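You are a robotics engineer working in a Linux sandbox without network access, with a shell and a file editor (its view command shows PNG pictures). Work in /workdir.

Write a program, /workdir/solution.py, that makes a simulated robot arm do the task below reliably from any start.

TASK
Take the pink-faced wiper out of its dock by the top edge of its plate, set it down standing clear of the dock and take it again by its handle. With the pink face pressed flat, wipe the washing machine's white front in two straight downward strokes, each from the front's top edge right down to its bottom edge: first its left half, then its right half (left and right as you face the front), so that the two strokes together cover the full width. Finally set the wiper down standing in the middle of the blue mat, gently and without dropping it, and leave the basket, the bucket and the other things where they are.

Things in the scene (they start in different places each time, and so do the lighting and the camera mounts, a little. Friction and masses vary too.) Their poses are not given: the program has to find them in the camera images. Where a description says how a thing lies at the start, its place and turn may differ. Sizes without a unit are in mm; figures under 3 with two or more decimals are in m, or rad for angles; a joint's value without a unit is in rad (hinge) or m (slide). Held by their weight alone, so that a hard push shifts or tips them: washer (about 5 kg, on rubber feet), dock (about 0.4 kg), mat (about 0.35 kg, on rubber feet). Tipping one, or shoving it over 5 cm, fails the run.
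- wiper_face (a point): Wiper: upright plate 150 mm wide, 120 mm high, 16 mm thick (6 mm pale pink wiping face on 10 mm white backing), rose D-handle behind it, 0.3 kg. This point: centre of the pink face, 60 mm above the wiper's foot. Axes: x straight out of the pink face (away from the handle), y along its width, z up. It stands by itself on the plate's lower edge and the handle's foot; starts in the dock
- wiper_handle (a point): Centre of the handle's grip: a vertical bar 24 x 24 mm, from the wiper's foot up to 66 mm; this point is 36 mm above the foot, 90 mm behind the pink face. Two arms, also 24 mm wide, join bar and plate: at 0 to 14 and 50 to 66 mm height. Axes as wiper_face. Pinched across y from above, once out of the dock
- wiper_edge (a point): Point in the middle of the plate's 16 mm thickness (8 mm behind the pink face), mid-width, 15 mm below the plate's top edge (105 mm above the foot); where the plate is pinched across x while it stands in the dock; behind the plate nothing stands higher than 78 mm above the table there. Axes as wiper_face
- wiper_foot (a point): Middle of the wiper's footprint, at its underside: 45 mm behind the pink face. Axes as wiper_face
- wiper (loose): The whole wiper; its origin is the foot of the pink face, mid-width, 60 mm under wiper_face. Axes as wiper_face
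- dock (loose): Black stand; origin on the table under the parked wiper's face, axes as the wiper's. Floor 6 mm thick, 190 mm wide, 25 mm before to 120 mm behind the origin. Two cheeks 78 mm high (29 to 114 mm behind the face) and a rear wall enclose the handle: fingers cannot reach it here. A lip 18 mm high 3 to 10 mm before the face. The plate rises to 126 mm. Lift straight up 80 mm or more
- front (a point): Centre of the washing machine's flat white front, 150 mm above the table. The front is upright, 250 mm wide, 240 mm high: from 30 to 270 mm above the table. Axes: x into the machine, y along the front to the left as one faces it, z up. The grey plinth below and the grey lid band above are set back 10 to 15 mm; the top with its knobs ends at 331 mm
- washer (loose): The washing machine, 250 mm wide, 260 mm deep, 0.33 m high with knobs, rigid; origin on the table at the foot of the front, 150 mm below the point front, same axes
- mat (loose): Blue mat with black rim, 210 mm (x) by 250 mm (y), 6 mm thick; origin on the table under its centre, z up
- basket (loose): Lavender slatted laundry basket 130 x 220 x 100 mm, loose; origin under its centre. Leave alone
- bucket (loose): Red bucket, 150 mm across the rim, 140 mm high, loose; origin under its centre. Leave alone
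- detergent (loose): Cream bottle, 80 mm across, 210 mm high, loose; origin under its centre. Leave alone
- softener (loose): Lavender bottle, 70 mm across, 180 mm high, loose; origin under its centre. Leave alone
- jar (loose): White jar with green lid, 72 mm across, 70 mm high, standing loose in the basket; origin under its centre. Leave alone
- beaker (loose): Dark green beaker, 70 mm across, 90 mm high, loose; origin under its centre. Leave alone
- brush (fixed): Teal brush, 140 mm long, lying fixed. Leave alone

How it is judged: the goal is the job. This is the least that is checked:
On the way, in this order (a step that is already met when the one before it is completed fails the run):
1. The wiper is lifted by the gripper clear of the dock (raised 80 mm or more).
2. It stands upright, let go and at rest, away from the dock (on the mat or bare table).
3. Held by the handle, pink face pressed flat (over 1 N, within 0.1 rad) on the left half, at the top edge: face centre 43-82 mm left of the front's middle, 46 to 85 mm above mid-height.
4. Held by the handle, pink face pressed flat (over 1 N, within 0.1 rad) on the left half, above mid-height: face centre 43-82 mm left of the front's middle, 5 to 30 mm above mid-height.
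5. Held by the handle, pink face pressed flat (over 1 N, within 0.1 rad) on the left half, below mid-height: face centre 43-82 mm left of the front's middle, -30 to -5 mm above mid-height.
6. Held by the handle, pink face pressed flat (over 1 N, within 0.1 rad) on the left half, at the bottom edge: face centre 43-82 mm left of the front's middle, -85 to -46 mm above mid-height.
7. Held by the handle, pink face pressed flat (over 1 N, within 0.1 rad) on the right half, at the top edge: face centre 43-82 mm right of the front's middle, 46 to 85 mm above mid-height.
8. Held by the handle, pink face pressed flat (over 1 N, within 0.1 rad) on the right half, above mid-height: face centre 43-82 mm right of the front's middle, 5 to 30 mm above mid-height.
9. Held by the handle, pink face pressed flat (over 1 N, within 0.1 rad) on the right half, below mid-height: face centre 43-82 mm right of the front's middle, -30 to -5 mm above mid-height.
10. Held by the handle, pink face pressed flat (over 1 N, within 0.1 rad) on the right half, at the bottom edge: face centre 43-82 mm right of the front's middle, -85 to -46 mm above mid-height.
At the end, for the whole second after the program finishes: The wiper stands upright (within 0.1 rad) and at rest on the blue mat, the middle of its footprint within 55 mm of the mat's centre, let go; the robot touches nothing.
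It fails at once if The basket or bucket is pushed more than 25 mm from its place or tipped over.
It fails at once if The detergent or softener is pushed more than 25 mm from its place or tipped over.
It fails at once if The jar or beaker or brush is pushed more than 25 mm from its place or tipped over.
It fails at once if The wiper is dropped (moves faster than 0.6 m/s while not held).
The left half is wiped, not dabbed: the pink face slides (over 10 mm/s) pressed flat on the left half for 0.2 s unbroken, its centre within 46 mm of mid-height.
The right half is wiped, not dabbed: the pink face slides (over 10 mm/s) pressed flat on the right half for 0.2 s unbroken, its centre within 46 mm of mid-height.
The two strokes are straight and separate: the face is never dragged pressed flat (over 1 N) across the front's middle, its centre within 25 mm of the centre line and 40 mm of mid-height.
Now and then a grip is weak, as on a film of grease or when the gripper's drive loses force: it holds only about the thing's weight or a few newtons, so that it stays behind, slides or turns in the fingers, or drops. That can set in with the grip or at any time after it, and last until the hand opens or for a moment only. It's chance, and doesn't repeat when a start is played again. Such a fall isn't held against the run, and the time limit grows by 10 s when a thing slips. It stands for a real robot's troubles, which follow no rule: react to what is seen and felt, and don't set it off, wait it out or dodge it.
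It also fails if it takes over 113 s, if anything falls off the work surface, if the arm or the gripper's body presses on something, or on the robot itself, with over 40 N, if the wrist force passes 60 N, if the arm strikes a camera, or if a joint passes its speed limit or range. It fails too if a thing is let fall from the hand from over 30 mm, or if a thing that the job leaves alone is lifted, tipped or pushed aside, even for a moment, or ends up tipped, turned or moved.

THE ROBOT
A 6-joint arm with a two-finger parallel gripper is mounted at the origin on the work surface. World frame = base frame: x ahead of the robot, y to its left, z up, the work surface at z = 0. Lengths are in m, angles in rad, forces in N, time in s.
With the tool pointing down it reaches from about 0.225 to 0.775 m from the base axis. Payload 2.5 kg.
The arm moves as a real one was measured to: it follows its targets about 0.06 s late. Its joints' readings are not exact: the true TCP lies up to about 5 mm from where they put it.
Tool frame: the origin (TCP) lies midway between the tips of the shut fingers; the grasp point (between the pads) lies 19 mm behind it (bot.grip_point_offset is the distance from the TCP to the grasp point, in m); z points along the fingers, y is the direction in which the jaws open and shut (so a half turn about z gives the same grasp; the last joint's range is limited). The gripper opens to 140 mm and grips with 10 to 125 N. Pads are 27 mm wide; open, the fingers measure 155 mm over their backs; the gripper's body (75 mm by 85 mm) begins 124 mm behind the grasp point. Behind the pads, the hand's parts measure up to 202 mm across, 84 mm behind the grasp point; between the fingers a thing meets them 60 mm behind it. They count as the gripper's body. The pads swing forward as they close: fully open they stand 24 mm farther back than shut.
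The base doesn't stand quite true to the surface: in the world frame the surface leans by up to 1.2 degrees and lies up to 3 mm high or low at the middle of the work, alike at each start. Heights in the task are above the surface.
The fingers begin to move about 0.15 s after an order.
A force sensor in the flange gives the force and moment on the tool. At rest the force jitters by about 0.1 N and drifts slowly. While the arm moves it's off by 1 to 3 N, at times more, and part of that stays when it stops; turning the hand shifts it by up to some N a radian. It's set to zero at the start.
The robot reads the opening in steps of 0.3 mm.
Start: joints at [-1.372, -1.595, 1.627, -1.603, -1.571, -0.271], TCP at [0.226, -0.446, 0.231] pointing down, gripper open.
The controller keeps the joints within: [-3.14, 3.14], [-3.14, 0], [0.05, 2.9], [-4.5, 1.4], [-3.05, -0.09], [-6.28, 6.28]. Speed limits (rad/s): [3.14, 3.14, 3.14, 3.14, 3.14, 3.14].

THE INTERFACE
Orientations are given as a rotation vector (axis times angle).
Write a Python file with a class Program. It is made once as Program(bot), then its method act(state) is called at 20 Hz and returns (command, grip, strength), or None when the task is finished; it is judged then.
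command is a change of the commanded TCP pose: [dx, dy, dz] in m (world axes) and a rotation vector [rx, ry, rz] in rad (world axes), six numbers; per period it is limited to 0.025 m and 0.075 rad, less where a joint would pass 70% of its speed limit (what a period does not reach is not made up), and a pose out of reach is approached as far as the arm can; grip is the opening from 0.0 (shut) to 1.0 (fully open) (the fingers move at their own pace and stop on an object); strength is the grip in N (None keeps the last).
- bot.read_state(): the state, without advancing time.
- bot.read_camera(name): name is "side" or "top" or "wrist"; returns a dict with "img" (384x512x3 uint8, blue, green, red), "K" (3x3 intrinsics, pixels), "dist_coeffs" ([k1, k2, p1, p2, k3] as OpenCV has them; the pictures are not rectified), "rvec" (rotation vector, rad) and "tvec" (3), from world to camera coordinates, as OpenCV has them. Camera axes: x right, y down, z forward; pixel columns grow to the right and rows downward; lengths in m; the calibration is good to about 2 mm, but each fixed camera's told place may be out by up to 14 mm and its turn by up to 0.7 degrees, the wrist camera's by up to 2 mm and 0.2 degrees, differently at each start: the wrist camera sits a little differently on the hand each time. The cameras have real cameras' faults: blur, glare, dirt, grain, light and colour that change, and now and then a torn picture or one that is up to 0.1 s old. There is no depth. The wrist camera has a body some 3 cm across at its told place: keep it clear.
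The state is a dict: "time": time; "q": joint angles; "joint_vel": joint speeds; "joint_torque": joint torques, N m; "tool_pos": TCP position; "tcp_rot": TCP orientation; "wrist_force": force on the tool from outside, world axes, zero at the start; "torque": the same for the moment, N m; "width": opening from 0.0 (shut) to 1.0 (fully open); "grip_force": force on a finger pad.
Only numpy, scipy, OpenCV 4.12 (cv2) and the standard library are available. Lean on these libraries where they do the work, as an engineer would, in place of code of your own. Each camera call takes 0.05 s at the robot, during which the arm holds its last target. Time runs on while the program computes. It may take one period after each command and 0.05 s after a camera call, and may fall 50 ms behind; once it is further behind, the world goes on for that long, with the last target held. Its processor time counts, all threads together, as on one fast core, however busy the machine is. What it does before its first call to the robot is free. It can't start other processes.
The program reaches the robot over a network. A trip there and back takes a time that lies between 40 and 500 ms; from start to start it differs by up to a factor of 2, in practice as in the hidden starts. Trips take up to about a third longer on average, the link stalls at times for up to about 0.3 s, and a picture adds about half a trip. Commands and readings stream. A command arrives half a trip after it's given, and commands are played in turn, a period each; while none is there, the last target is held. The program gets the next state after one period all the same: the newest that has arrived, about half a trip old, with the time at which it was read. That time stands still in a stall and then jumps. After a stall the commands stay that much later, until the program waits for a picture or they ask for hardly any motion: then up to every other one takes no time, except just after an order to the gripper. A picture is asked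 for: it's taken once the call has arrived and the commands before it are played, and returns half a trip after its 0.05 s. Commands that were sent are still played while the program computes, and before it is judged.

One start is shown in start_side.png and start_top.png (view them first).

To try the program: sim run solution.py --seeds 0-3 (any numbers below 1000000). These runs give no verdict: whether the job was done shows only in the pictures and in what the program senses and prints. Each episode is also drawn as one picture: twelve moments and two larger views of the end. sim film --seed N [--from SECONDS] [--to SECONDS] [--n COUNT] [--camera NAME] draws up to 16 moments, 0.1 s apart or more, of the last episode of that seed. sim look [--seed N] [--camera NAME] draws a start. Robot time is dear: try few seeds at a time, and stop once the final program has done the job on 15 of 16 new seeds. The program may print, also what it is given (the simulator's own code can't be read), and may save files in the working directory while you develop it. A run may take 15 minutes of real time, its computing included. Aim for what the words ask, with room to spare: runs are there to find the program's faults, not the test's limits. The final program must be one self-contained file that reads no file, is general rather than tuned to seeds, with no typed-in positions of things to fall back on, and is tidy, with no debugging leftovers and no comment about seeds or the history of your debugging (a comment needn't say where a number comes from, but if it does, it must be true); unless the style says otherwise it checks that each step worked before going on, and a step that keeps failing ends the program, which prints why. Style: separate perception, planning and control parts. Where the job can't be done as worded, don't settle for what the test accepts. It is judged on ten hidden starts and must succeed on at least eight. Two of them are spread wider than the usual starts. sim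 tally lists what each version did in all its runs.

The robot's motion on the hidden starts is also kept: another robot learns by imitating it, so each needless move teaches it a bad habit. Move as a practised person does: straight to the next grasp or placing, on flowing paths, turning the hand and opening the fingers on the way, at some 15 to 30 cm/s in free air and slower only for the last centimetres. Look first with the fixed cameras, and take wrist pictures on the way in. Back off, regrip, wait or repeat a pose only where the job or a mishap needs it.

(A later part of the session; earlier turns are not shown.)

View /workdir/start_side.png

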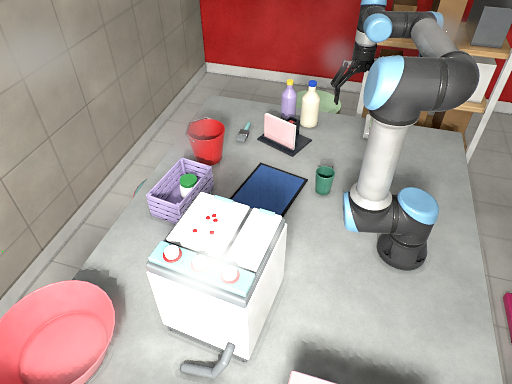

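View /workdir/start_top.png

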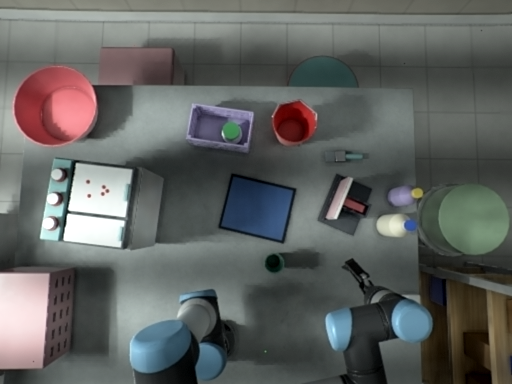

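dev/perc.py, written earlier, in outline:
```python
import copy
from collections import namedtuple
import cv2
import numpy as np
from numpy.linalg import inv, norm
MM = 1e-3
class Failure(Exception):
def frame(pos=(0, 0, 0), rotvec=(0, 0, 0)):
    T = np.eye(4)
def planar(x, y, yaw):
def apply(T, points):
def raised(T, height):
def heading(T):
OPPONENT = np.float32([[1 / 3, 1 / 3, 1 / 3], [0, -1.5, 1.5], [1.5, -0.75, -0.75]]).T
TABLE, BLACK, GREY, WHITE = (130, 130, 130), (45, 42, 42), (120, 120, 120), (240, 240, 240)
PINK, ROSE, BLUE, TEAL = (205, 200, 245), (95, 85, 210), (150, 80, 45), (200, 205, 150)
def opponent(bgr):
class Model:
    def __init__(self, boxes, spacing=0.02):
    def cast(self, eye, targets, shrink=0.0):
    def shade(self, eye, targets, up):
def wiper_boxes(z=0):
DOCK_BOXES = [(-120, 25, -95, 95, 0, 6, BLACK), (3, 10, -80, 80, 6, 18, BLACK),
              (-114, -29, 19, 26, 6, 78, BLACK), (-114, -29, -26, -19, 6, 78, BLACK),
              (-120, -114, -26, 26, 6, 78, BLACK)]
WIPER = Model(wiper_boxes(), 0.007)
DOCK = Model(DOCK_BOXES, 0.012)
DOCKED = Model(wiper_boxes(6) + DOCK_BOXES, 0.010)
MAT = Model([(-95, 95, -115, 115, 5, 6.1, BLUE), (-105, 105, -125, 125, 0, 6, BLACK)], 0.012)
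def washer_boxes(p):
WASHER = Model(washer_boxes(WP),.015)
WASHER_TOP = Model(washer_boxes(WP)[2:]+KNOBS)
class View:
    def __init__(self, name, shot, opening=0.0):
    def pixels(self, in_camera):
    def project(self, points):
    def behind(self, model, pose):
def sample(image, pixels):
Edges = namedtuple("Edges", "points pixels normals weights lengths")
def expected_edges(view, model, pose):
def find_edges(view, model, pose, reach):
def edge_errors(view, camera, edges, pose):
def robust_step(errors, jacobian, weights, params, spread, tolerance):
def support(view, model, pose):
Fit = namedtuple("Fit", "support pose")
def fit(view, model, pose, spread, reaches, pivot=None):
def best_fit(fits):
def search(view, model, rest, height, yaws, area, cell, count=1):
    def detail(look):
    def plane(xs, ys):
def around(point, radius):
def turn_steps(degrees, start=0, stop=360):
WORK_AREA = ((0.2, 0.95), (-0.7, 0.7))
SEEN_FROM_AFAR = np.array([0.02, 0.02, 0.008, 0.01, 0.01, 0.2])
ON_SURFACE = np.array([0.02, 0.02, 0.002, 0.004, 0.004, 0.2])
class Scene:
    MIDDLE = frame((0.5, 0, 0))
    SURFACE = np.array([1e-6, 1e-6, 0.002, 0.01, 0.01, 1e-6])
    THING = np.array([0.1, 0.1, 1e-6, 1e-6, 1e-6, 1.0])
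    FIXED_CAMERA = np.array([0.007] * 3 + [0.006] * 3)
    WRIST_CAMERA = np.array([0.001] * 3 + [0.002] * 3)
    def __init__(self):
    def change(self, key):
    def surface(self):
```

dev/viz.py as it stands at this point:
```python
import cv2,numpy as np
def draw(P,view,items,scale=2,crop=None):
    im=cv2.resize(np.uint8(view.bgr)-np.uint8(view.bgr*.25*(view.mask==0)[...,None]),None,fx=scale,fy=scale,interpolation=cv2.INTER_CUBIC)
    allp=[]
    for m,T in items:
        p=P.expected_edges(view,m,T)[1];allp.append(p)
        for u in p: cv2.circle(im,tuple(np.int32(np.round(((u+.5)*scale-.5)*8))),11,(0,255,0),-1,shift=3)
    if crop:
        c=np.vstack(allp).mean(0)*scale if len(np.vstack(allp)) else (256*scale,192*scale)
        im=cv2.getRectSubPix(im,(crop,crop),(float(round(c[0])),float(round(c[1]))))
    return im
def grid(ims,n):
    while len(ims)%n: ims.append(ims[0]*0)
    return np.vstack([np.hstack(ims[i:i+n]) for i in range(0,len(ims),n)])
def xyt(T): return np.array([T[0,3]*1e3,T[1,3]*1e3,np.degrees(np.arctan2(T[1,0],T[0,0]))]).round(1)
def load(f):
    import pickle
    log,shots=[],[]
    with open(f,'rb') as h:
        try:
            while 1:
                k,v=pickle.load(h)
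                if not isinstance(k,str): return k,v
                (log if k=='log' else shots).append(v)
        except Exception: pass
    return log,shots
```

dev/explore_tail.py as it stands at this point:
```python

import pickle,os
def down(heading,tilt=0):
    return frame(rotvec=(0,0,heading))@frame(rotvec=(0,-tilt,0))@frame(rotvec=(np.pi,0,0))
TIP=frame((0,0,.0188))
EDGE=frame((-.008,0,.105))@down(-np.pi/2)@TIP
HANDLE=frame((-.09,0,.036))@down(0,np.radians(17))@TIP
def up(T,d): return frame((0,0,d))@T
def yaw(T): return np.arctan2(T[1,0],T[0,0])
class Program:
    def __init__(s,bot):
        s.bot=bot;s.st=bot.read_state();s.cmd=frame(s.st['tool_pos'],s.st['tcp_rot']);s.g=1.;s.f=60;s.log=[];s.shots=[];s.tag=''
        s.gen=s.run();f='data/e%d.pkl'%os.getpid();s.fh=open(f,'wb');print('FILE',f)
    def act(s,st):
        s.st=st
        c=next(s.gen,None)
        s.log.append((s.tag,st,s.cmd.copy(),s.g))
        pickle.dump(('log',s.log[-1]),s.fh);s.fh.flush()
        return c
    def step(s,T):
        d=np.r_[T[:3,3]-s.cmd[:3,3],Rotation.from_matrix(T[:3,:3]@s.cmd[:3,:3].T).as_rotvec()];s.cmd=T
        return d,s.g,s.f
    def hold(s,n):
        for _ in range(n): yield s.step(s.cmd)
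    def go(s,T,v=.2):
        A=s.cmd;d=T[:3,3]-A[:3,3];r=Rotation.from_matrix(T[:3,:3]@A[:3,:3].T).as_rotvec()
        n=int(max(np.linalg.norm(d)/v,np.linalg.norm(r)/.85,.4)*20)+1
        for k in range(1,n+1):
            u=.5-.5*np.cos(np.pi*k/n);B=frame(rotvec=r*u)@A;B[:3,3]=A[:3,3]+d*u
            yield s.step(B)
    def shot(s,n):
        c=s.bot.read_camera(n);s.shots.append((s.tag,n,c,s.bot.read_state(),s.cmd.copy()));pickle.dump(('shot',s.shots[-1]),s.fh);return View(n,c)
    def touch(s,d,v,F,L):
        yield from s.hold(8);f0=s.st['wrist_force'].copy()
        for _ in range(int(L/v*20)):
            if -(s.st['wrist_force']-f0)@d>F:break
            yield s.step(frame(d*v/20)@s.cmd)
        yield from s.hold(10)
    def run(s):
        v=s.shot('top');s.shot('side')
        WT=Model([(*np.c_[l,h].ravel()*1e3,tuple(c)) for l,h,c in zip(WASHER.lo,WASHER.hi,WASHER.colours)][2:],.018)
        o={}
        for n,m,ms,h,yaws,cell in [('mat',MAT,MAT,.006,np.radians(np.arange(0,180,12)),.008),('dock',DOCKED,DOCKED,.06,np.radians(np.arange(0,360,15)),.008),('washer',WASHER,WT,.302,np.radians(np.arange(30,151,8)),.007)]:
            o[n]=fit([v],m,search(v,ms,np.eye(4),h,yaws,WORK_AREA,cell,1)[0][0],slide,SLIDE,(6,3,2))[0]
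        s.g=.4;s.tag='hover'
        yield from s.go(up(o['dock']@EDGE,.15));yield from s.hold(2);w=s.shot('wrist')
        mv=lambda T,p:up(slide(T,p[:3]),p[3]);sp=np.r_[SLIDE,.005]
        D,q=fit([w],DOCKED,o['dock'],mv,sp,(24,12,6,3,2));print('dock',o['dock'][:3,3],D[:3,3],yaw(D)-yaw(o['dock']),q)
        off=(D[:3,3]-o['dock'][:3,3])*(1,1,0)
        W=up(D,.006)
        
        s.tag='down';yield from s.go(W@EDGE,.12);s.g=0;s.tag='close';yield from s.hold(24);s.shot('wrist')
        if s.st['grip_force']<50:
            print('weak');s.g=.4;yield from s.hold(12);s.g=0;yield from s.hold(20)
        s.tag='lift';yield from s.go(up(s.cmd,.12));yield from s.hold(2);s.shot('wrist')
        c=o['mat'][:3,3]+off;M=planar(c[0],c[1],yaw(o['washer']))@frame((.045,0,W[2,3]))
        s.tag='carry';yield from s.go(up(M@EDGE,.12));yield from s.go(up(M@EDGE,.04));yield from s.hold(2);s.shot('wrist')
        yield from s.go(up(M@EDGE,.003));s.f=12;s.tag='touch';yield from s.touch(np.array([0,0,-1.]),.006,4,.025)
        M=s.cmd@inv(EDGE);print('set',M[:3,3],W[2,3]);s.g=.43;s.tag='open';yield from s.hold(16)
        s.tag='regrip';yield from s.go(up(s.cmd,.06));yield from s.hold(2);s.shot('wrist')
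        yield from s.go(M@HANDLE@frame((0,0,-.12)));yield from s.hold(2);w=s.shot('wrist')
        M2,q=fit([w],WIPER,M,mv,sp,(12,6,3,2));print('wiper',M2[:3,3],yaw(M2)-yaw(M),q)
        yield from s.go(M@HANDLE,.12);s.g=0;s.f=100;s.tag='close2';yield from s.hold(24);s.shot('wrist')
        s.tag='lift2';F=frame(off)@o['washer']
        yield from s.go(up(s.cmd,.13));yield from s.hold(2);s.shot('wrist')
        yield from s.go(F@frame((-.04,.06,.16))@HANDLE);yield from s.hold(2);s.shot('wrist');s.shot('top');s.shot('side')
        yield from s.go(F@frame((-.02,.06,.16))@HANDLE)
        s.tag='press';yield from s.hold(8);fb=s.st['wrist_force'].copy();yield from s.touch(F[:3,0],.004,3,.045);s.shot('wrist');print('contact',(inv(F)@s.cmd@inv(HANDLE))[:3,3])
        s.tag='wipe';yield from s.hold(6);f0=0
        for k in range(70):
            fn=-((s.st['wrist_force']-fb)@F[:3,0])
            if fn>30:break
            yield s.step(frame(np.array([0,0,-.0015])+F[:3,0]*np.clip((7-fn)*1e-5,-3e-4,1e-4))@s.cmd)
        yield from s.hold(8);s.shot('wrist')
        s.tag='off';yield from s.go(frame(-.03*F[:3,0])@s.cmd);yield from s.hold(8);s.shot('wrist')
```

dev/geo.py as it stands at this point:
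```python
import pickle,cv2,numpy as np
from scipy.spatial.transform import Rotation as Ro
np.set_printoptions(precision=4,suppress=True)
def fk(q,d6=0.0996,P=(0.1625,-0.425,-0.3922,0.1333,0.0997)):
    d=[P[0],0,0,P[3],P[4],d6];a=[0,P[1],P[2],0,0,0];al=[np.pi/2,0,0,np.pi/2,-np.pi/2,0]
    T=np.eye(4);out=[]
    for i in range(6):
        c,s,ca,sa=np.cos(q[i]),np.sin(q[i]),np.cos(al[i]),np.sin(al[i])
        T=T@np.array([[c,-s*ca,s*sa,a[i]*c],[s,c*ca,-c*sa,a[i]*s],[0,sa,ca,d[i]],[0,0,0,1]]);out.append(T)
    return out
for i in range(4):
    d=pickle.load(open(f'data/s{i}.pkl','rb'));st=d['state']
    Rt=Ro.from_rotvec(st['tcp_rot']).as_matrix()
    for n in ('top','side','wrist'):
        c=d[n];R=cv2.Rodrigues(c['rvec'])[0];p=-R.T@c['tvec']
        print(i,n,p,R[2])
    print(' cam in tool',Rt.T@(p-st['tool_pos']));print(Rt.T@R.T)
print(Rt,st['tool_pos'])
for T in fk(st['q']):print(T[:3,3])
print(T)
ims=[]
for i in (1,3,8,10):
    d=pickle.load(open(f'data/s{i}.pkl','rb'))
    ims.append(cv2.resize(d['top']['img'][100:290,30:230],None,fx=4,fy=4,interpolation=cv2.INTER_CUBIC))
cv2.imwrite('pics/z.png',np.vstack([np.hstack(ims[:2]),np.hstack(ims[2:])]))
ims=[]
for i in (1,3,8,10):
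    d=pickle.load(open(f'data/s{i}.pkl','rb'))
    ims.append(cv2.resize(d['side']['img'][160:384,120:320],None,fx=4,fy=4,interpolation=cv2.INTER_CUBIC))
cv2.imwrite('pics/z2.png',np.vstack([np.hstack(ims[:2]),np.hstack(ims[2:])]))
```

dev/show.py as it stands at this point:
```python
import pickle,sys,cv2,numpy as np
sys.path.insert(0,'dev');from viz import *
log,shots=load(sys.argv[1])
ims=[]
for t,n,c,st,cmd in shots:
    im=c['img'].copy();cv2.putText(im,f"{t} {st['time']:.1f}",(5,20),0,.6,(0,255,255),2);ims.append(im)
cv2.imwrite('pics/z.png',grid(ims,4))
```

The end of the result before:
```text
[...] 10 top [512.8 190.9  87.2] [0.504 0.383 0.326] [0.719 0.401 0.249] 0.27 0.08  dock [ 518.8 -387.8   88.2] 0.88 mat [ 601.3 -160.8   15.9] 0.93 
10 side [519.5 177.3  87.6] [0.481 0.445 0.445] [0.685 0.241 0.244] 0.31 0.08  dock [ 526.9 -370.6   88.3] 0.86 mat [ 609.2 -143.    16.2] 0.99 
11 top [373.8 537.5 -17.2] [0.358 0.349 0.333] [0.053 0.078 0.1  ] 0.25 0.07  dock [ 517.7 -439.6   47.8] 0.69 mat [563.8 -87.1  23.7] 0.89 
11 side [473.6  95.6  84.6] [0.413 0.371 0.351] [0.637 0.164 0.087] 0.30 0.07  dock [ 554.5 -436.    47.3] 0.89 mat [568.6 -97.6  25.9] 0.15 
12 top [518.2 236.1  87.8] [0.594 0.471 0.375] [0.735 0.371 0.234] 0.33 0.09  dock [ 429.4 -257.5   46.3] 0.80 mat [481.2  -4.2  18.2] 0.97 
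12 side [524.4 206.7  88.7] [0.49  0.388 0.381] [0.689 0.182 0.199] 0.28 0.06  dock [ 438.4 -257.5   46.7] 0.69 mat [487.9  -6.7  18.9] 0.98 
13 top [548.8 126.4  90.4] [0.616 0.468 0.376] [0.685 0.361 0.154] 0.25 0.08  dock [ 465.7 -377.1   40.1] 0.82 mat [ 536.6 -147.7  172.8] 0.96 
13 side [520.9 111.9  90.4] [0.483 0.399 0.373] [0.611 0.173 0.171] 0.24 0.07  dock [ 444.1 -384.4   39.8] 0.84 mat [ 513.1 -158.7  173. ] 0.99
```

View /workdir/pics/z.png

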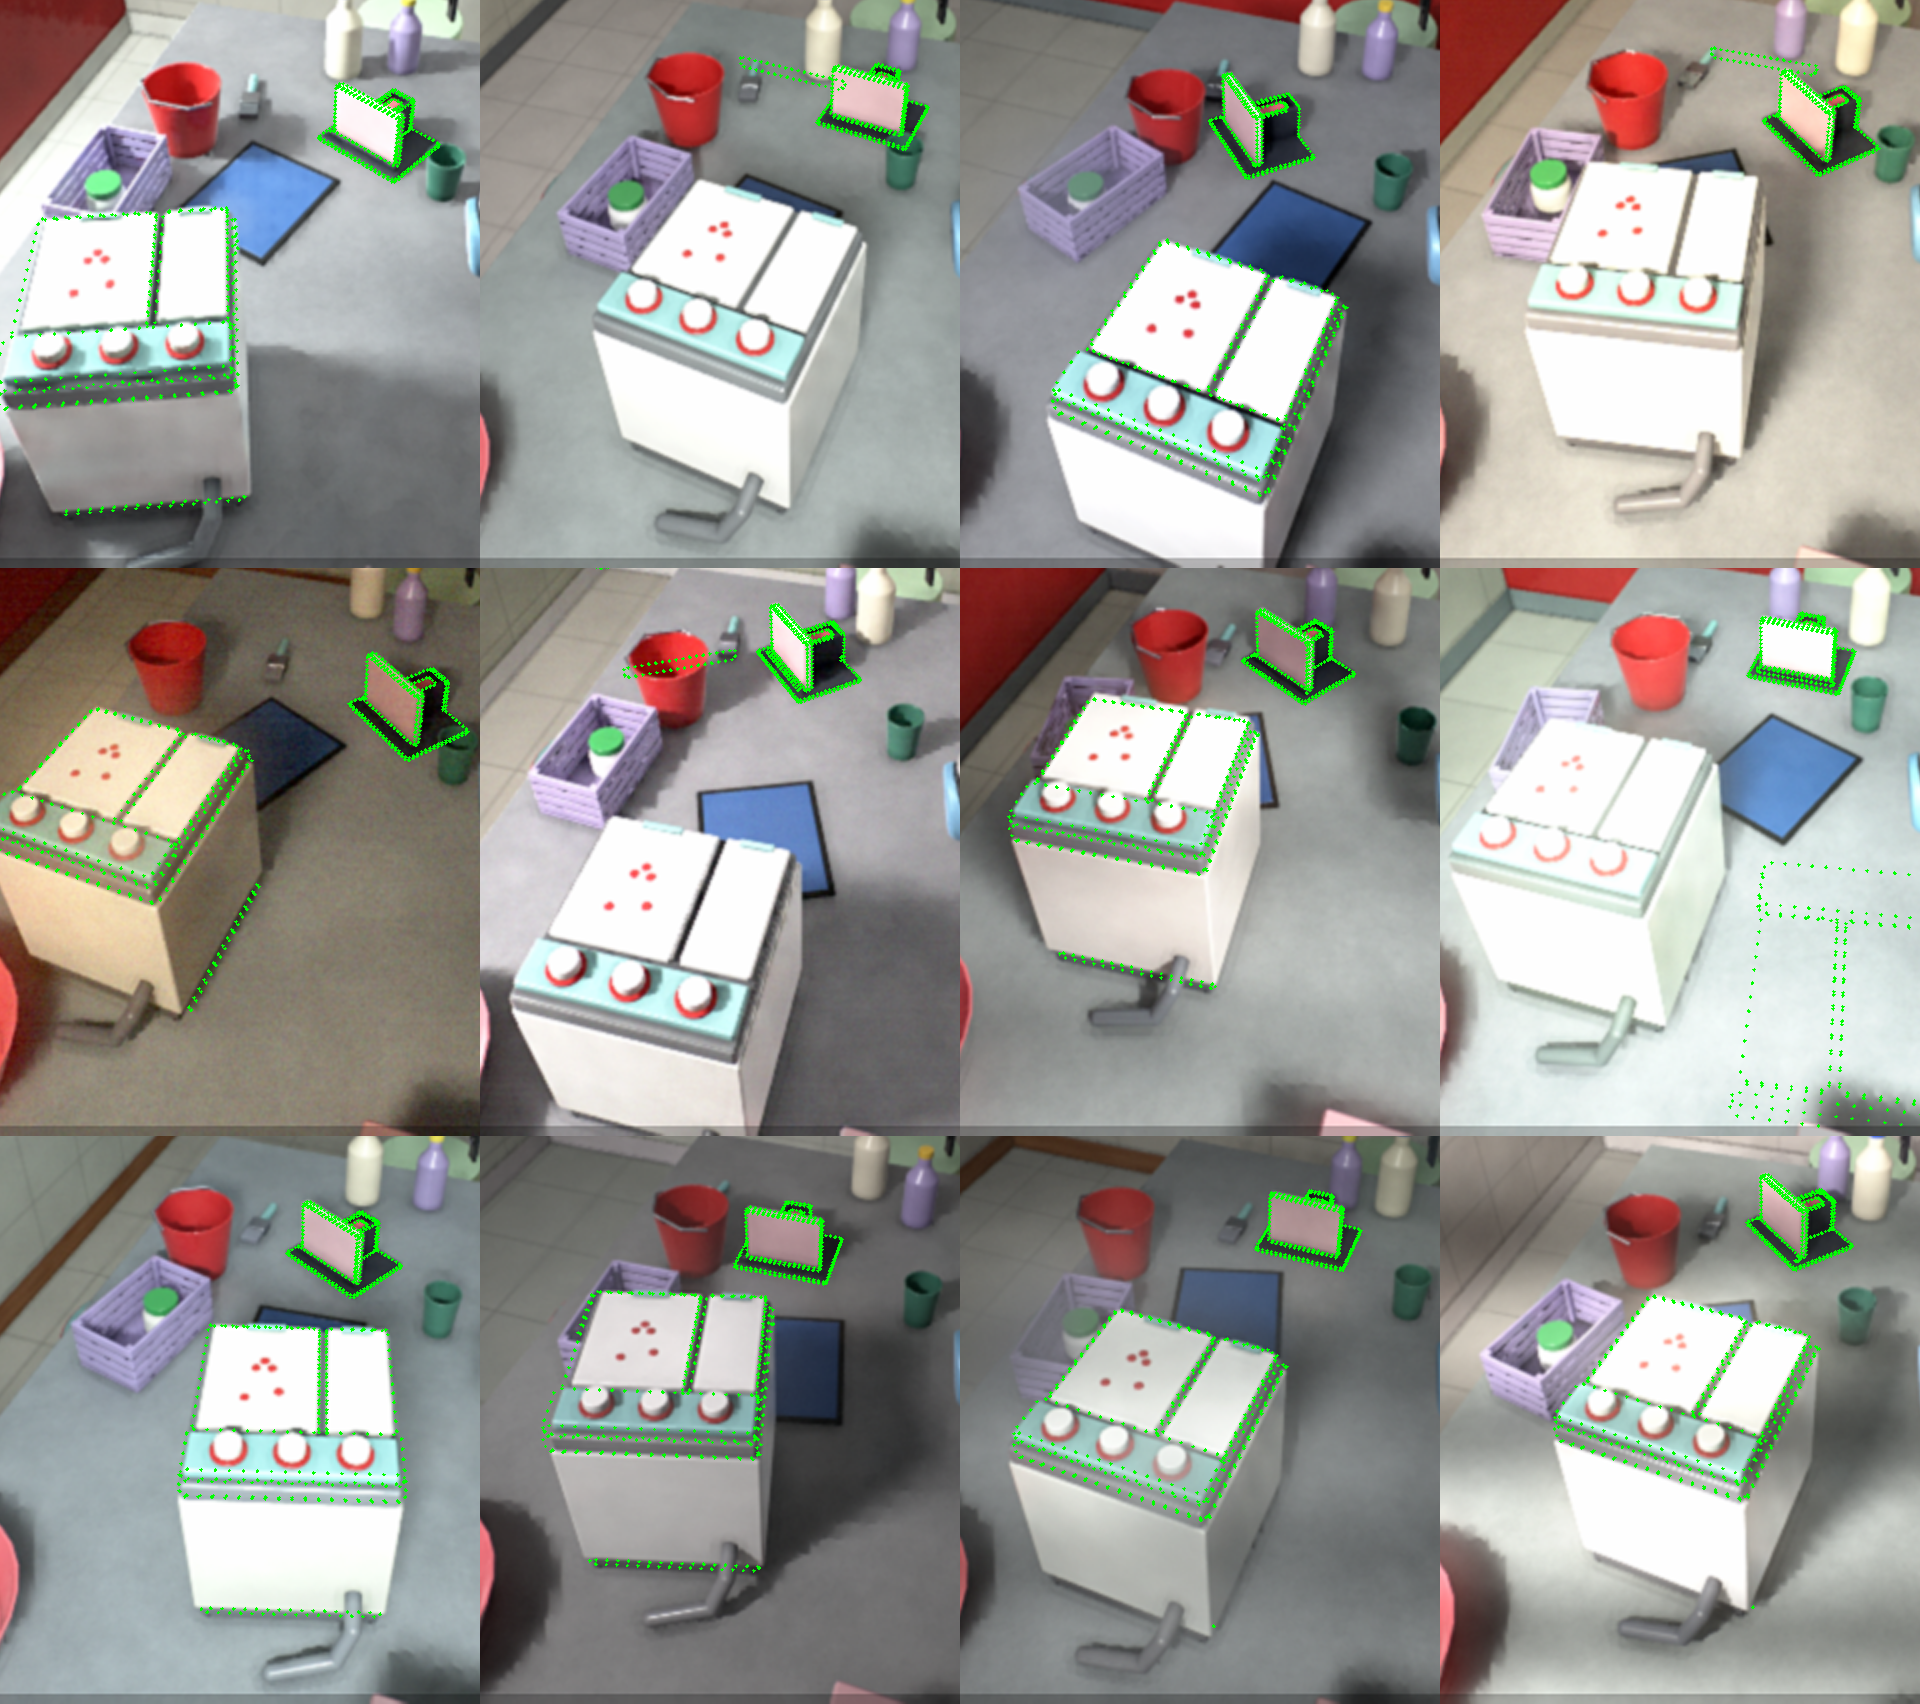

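```bash
cd /workdir; python3 - <<'E'
s=open('dev/explore_tail.py').read()
s=s[:s.index("    def run(s):")]+'''    def run(s):
        s.shot('top');s.shot('side')
        F=planar(.5128,.19,np.radians(87.2));s.g=1
        yield from s.go(up(s.cmd,.17),.3)
        for p,h,t in (((-.25,0,.33),0,35),((-.12,0,.40),0,20),((.08,0,.37),0,0),((.10,.07,.37),-70,0),((.10,-.07,.37),-70,0)):
            yield from s.go(F@frame(p)@down(np.radians(h),np.radians(t)),.3);yield from s.hold(5);s.shot('wrist')
'''
open('dev/wm.py','w').write(open('dev/perc.py').read()+"\nfrom scipy.spatial.transform import Rotation\n"+s)
E
sim run dev/wm.py --seeds 10 | tee dev/out.txt; awk '/FILE/{print "mv",$2,"data/w10.pkl"}' dev/out.txt | sh
python3 - <<'E'
import sys;sys.path.insert(0,'dev')
import perc as P
from viz import *
ims=[]
for x in load('data/w10.pkl')[1][2:]:
    v=P.View('w',x[2]);ims.append(cv2.resize(cv2.undistort(x[2]['img'],v.K,x[2]['dist_coeffs']),None,fx=2,fy=2,interpolation=cv2.INTER_CUBIC))
cv2.imwrite('pics/z.png',grid([ims[i] for i in (0,1,2,3)],2)[:,:2000])
E
```

View /workdir/pics/z.png

```text
seed 10: ran (11.61 s)
  peaks (forces smoothed over 0.04 s; joint_speed as a share of its limit): {'wrist_N': 6.43, 'joint_speed': 0.45}
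  printed:
    FILE data/e11931.pkl
seed 10 drawn, picture: /workdir/pics/film_21_10.png
1 run
```

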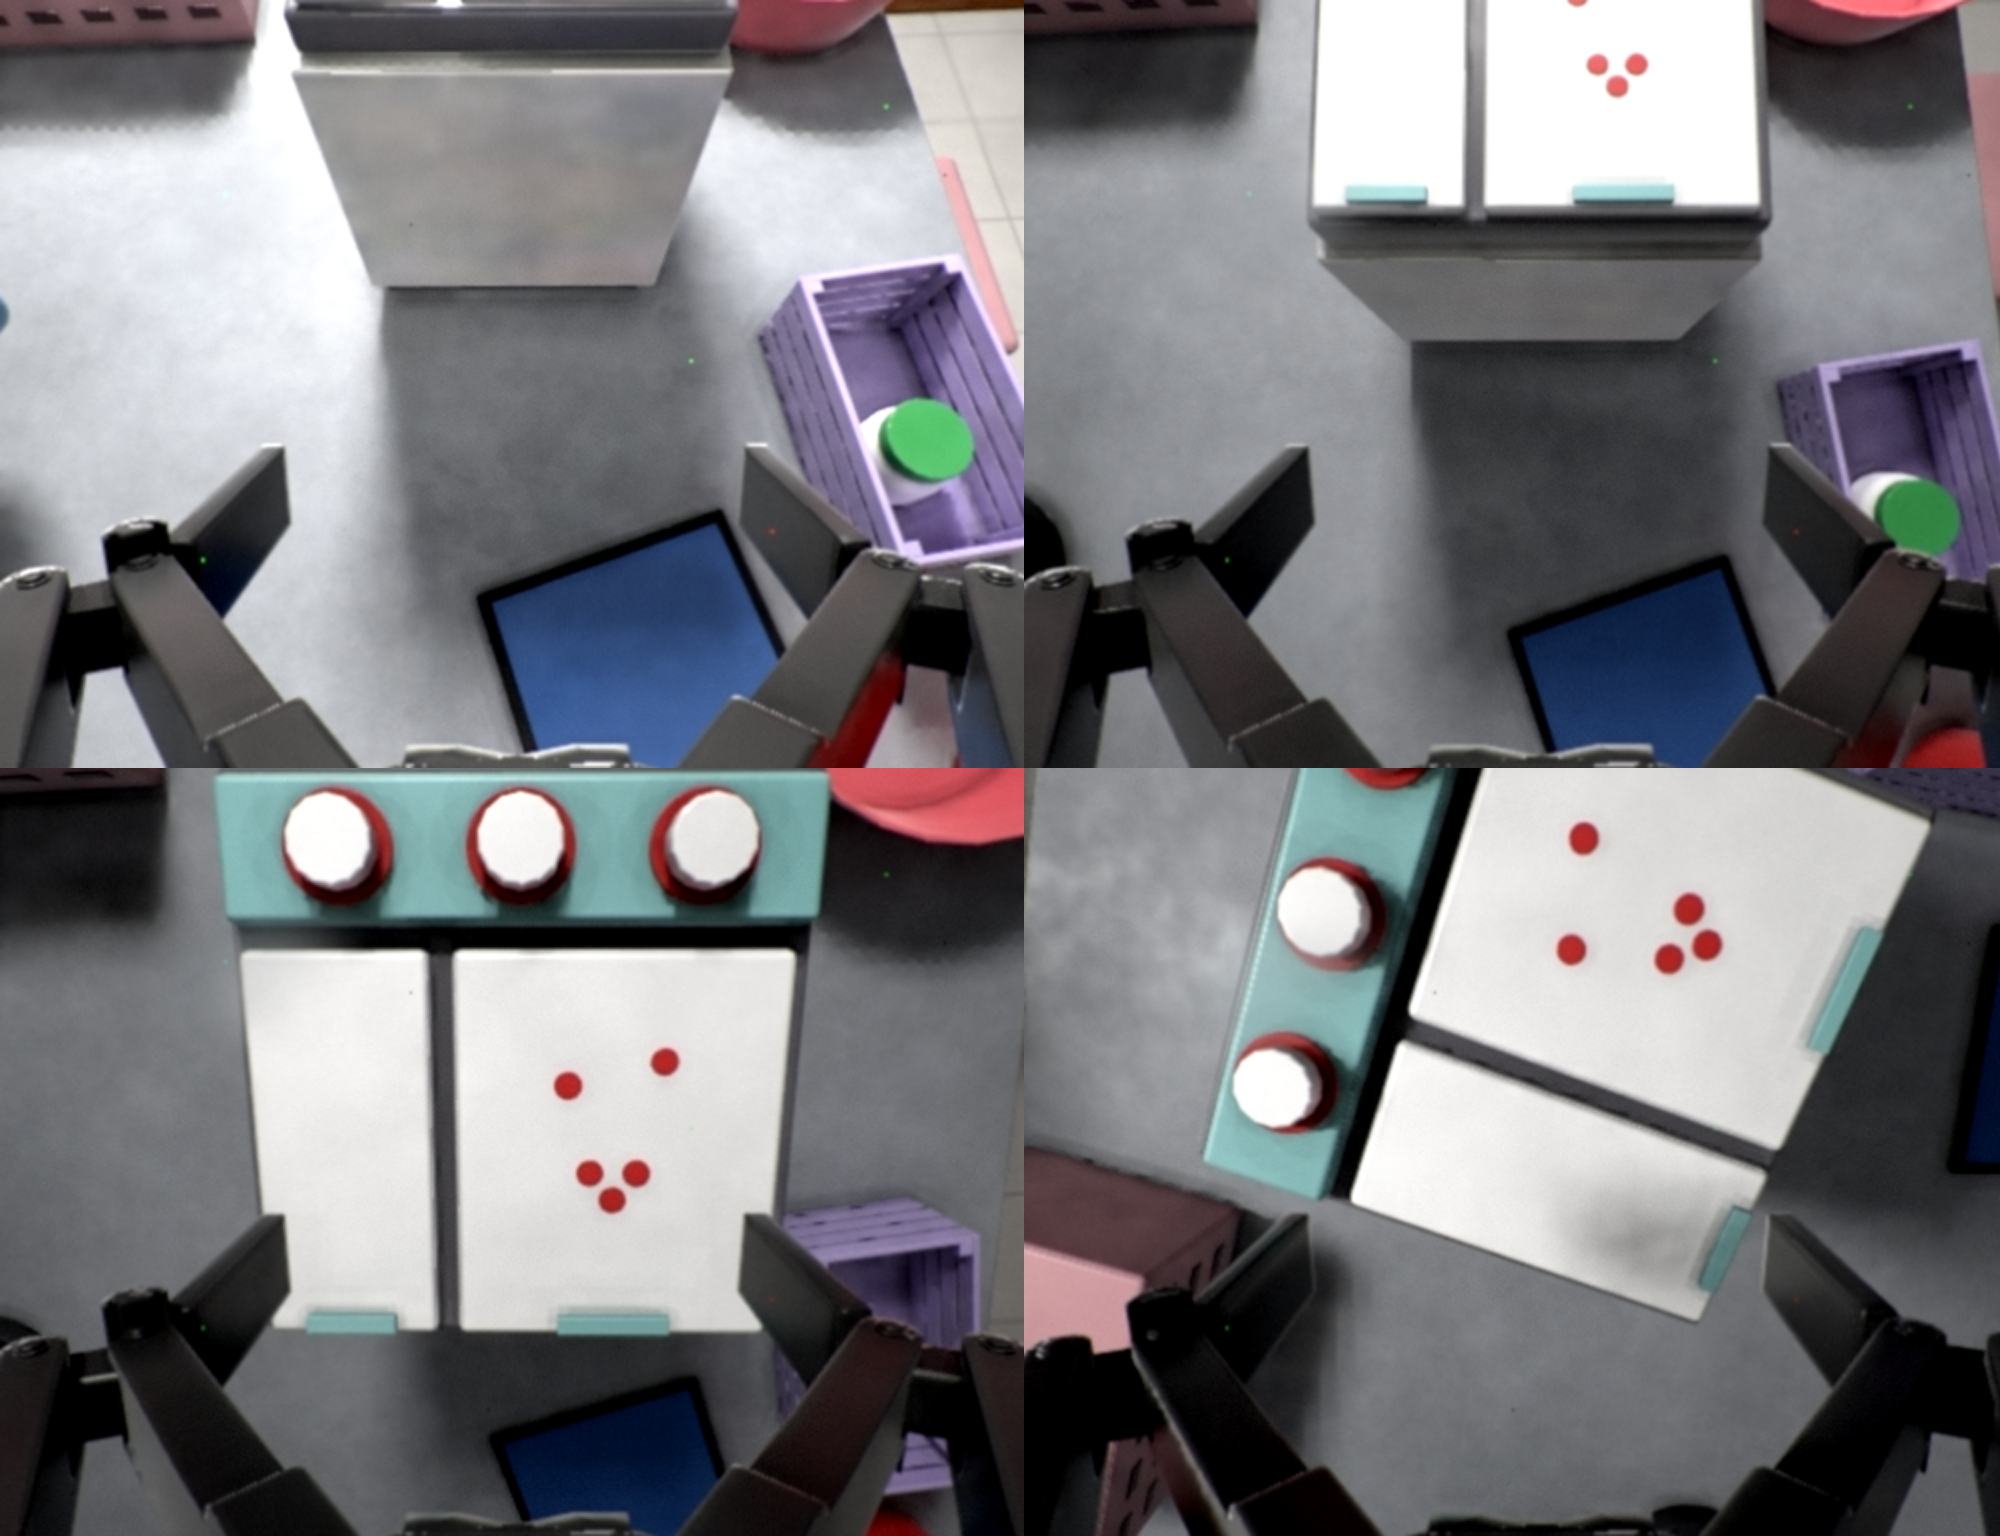

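```bash
cd /workdir; cat > dev/meas2.py <<'E'
import sys;sys.path.insert(0,'dev')
import perc as P
from viz import *
from scipy.optimize import least_squares
np.set_printoptions(precision=1,suppress=True)
sh=load('data/w10.pkl')[1];V=[P.View('w',x[2]) for x in sh[2:]]
def ray(i,u,v):
    u=((u-1024*(i%2))+.5)/2-.5;v=((v-768*(i//2))+.5)/2-.5;K=V[i].K
    d=V[i].pose[:3,:3]@np.array([(u-K[0,2])/K[0,0],(v-K[1,2])/K[1,1],1]);return V[i].pose[:3,3],d/np.linalg.norm(d)
def tri(*o):
    A=0;b=0
    for x in o:
        p,d=ray(*x);M=np.eye(3)-np.outer(d,d);A=A+M;b=b+M@p
    return np.linalg.solve(A,b)
obs=[((0,.125,.27),(0,297,71)),((0,-.125,.27),(0,733,69)),((0,.125,.03),(0,372,286)),((0,-.125,.03),(0,657,285)),((0,.125,.27),(1,1318,259)),((0,-.125,.27),(1,1761,261)),((0,.125,.03),(1,1404,339)),((0,-.125,.03),(1,1680,340))]
def res(p):
    T=P.frame(p[:3],p[3:]);return np.concatenate([np.cross(P.apply(T,X)-ray(*o)[0],ray(*o)[1]) for X,o in obs])
r=least_squares(res,[.51,.19,0,0,0,1.5]);T=P.frame(r.x[:3],r.x[3:]);print(r.x[:3]*1e3,np.degrees(np.arccos(T[2,2])),T[:3,2]*57.3,xyt(T),r.fun*1e3)
L=lambda p:P.apply(np.linalg.inv(T),p)*1e3
for n,o in dict(d1=[(1,1597,64),(2,589,1173),(3,1669,958)],d2=[(1,1636,64),(2,636,1173),(3,1689,909)],d3=[(1,1617,86),(2,612,1200),(3,1706,944)],d4=[(2,567,1085),(3,1571,949)],
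  lidFL=[(1,1314,205),(3,1698,1320)],lidFR=[(1,1760,206),(3,1930,822)],g1=[(1,1464,205),(2,438,1329),(3,1766,1170)],g0=[(1,1485,205),(2,461,1330),(3,1778,1150)],RL=[(2,241,952),(3,1350,1198)],Rg0=[(2,453,950),(3,1409,1017)],
  tealFL=[(2,225,918),(3,1322,1198)],tealRL=[(2,215,776),(3,1203,1160)],knob=[(2,329,838),(3,1276,1088)],knob2=[(2,520,838),(3,1324,912)]).items():print(n,L(tri(*o)))
def at(o,ax,val):
    p,d=ray(*o);p=L(p);d=T[:3,:3].T@d;return p+d*(val-p[ax])/d[ax]
print('band bottom',at((0,500,53),2,270),at((1,1500,243),2,270),'band top',at((0,500,12),0,12),at((1,1308,215),2,294),at((1,1771,215),2,294),'plinth',at((0,385,289),2,0),at((0,640,288),2,0))
E
python3 dev/meas2.py
```

```text
[513.3 176.   -8.5] 1.0746780143578265 [-0.4  1.  57.3] [513.3 176.   87. ] [ 0.5 -1.7 -1.9  0.8  1.7  2.1  1.1  2.1  1.   1.7  0.5  0.7 -0.8 -1.
 -0.1 -1.4  0.8 -0.2 -1.1 -1.7 -0.1 -1.3 -1.2 -0.5]
d1 [ 89.3 -31.8 313.7]
d2 [ 89.3 -52.  313.9]
d3 [ 77.3 -42.1 313.9]
d4 [129.2 -21.4 331.7]
lidFL [ 14.4 112.6 311. ]
lidFR [  14.9 -113.5  310.3]
g1 [ 14.2  35.7 312.4]
g0 [ 13.9  25.2 313.3]
RL [179.7 102.8 335. ]
Rg0 [181.2  24.7 322.8]
tealFL [193.1 112.2 323.4]
tealRL [239.  105.6 339.9]
knob [218.6  66.5 340.8]
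knob2 [218.9  -2.1 339.9]
band bottom [ 13.8   8.3 270. ] [  8.6  21.8 270. ] band top [ 12.    7.5 298.2] [ 15.8 122.2 294. ] [  16.1 -122.5  294. ] plinth [ 15.3 122.5   0. ] [  16.2 -115.1    0. ]
```

```bash
cd /workdir; cat >> dev/meas2.py <<'E'
print('----')
names='lz l0 l1 lw g0 g1 tz t0 t1 tw kx ky ax ay by cx dx dy'.split();x0=[308,16,190,115,26,36,316,200,255,118,228,70,89,-32,-52,77,130,-21]
def pts(q):
    g=dict(zip(names,q));z=g['lz'];o=[(np.array(X)*1e3,a) for X,a in obs]
    for X,aa in [((g['ax'],g['ay'],z),[(1,1597,64),(2,589,1173),(3,1669,958)]),((g['ax'],g['by'],z),[(1,1636,64),(2,636,1173),(3,1689,909)]),((g['dx'],g['dy'],z),[(2,567,1085),(3,1571,949)]),
     ((g['l0'],g['lw'],z),[(1,1314,205),(3,1698,1320)]),((g['l0'],-g['lw'],z),[(1,1760,206),(3,1930,822)]),((g['l0'],g['g1'],z),[(1,1464,205),(2,438,1329),(3,1766,1170)]),((g['l0'],g['g0'],z),[(1,1485,205),(2,461,1330),(3,1778,1150)]),
     ((g['l1'],g['lw'],z),[(2,241,952),(3,1350,1198)]),((g['l1'],-g['lw'],z),[(2,796,952)]),((g['l1'],g['g0'],z),[(2,453,950),(3,1409,1017)]),
     ((g['t0'],g['tw'],g['tz']),[(2,225,918),(3,1322,1198)]),((g['t0'],-g['tw'],g['tz']),[(2,820,918)]),((g['t1'],g['tw'],g['tz']),[(2,215,776),(3,1203,1160)]),((g['t1'],-g['tw'],g['tz']),[(2,829,774)]),
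     ((g['kx'],g['ky'],331),[(2,329,838),(3,1276,1088)]),((g['kx'],0,331),[(2,520,838),(3,1324,912)]),((g['kx'],-g['ky'],331),[(2,714,838)])]:
        o+=[(np.array(X,float),a) for a in aa]
    return o
def res2(p):
    T=P.frame(p[:3],p[3:6]);c=p[6:30].reshape(4,6);out=[]
    for X,(i,u,v) in pts(p[30:]):
        C=V[i].pose@P.frame(c[i,:3],c[i,3:])
        out+=list(V[i].pixels(P.apply(np.linalg.inv(C)@T,X[None]*1e-3))[0]-(((u-1024*(i%2))+.5)/2-.5,((v-768*(i//2))+.5)/2-.5))
    return np.r_[np.array(out)/.6,(c/([.003]*3+[.006]*3)).ravel()]
r=least_squares(res2,np.r_[r.x,np.zeros(24),x0],x_scale='jac');print(dict(zip(names,r.x[30:].round(1).tolist())),r.fun[:-24].std(),r.x[:3]*1e3,P.frame(r.x[:3],r.x[3:6])[:3,2]*57.3);print(r.x[6:30].reshape(4,6)*1e3)
for x in sh[2:]: print(x[3]['tool_pos']*1e3-x[4][:3,3]*1e3, P.apply(np.linalg.inv(x[4]),P.View('w',x[2]).pose[:3,3])*1e3)
E
python3 dev/meas2.py | sed -n '/----/,$p'
```

```text
----
{'lz': 319.9, 'l0': 12.7, 'l1': 177.6, 'lw': 110.6, 'g0': 26.5, 'g1': 36.2, 'tz': 318.1, 't0': 190.4, 't1': 242.5, 'tw': 117.2, 'kx': 217.4, 'ky': 71.4, 'ax': 86.6, 'ay': -30.3, 'by': -50.1, 'cx': 500733.2, 'dx': 124.3, 'dy': -20.1} 0.8976420845194981 [515.  179.7 -10.4] [-0.5  1.  57.3]
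[[-0.9  2.2 -1.9  4.1  5.2  0.4]
 [ 3.  -3.1 -0.5  2.1 -3.9 -1.2]
 [-0.4 -0.1  1.5  1.5 -2.   0.8]
 [-0.5  1.5  0.7  0.   4.4  0.7]]
[-0.  0. -0.] [  81.4   -1.2 -225.1]
[-0.   0.1  0. ] [  81.8   -1.4 -225.1]
[-0.  0. -0.] [  81.5   -1.2 -225. ]
[-0. -0.  0.] [  81.3   -1.2 -225.1]
[ 0. -0. -0.] [  81.6   -1.1 -224.8]
```

```bash
cd /workdir; python3 - <<'E'
s=open('dev/meas2.py').read()
s=s.replace("'lz l0","'fw ft fb kz lz l0").replace("x0=[308","x0=[125,270,30,331,308").replace(" cx dx"," dx").replace(",-52,77,130",",-52,130")
s=s.replace("o=[(np.array(X)*1e3,a) for X,a in obs]","o=[(np.array([0,np.sign(X[1])*g['fw'],g['ft'] if X[2]>.1 else g['fb']]),a) for X,a in obs]").replace(",331),",",g['kz']),").replace("[.003]*3+[.006]*3)).ravel()]","[.001]*3+[.003]*3)).ravel(),(p[31]+p[32]-300)*10]").replace("r.fun[:-24]","r.fun[:-25]")
open('dev/meas2.py','w').write(s)
E
python3 dev/meas2.py | sed -n '/----/,$p'|head -6
```

```text
----
{'fw': 122.8, 'ft': 267.1, 'fb': 32.9, 'kz': 320.4, 'lz': 308.8, 'l0': 15.4, 'l1': 182.3, 'lw': 111.9, 'g0': 26.8, 'g1': 36.6, 'tz': 308.0, 't0': 195.1, 't1': 247.8, 'tw': 118.3, 'kx': 222.6, 'ky': 72.2, 'ax': 90.1, 'ay': -30.6, 'by': -50.7, 'dx': 128.3, 'dy': -20.4} 0.955558240000563 [514.8 175.3  -2.3] [-0.5  1.  57.3]
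[[ 0.1  0.1 -0.7  3.2  3.3 -0.2]
 [ 1.3 -0.6 -0.4  2.2 -0.4  0.6]
 [-0.4 -0.5  0.9  1.4 -1.8  1.2]
 [ 0.1  1.1  0.3 -1.6  2.2  0.9]]
```

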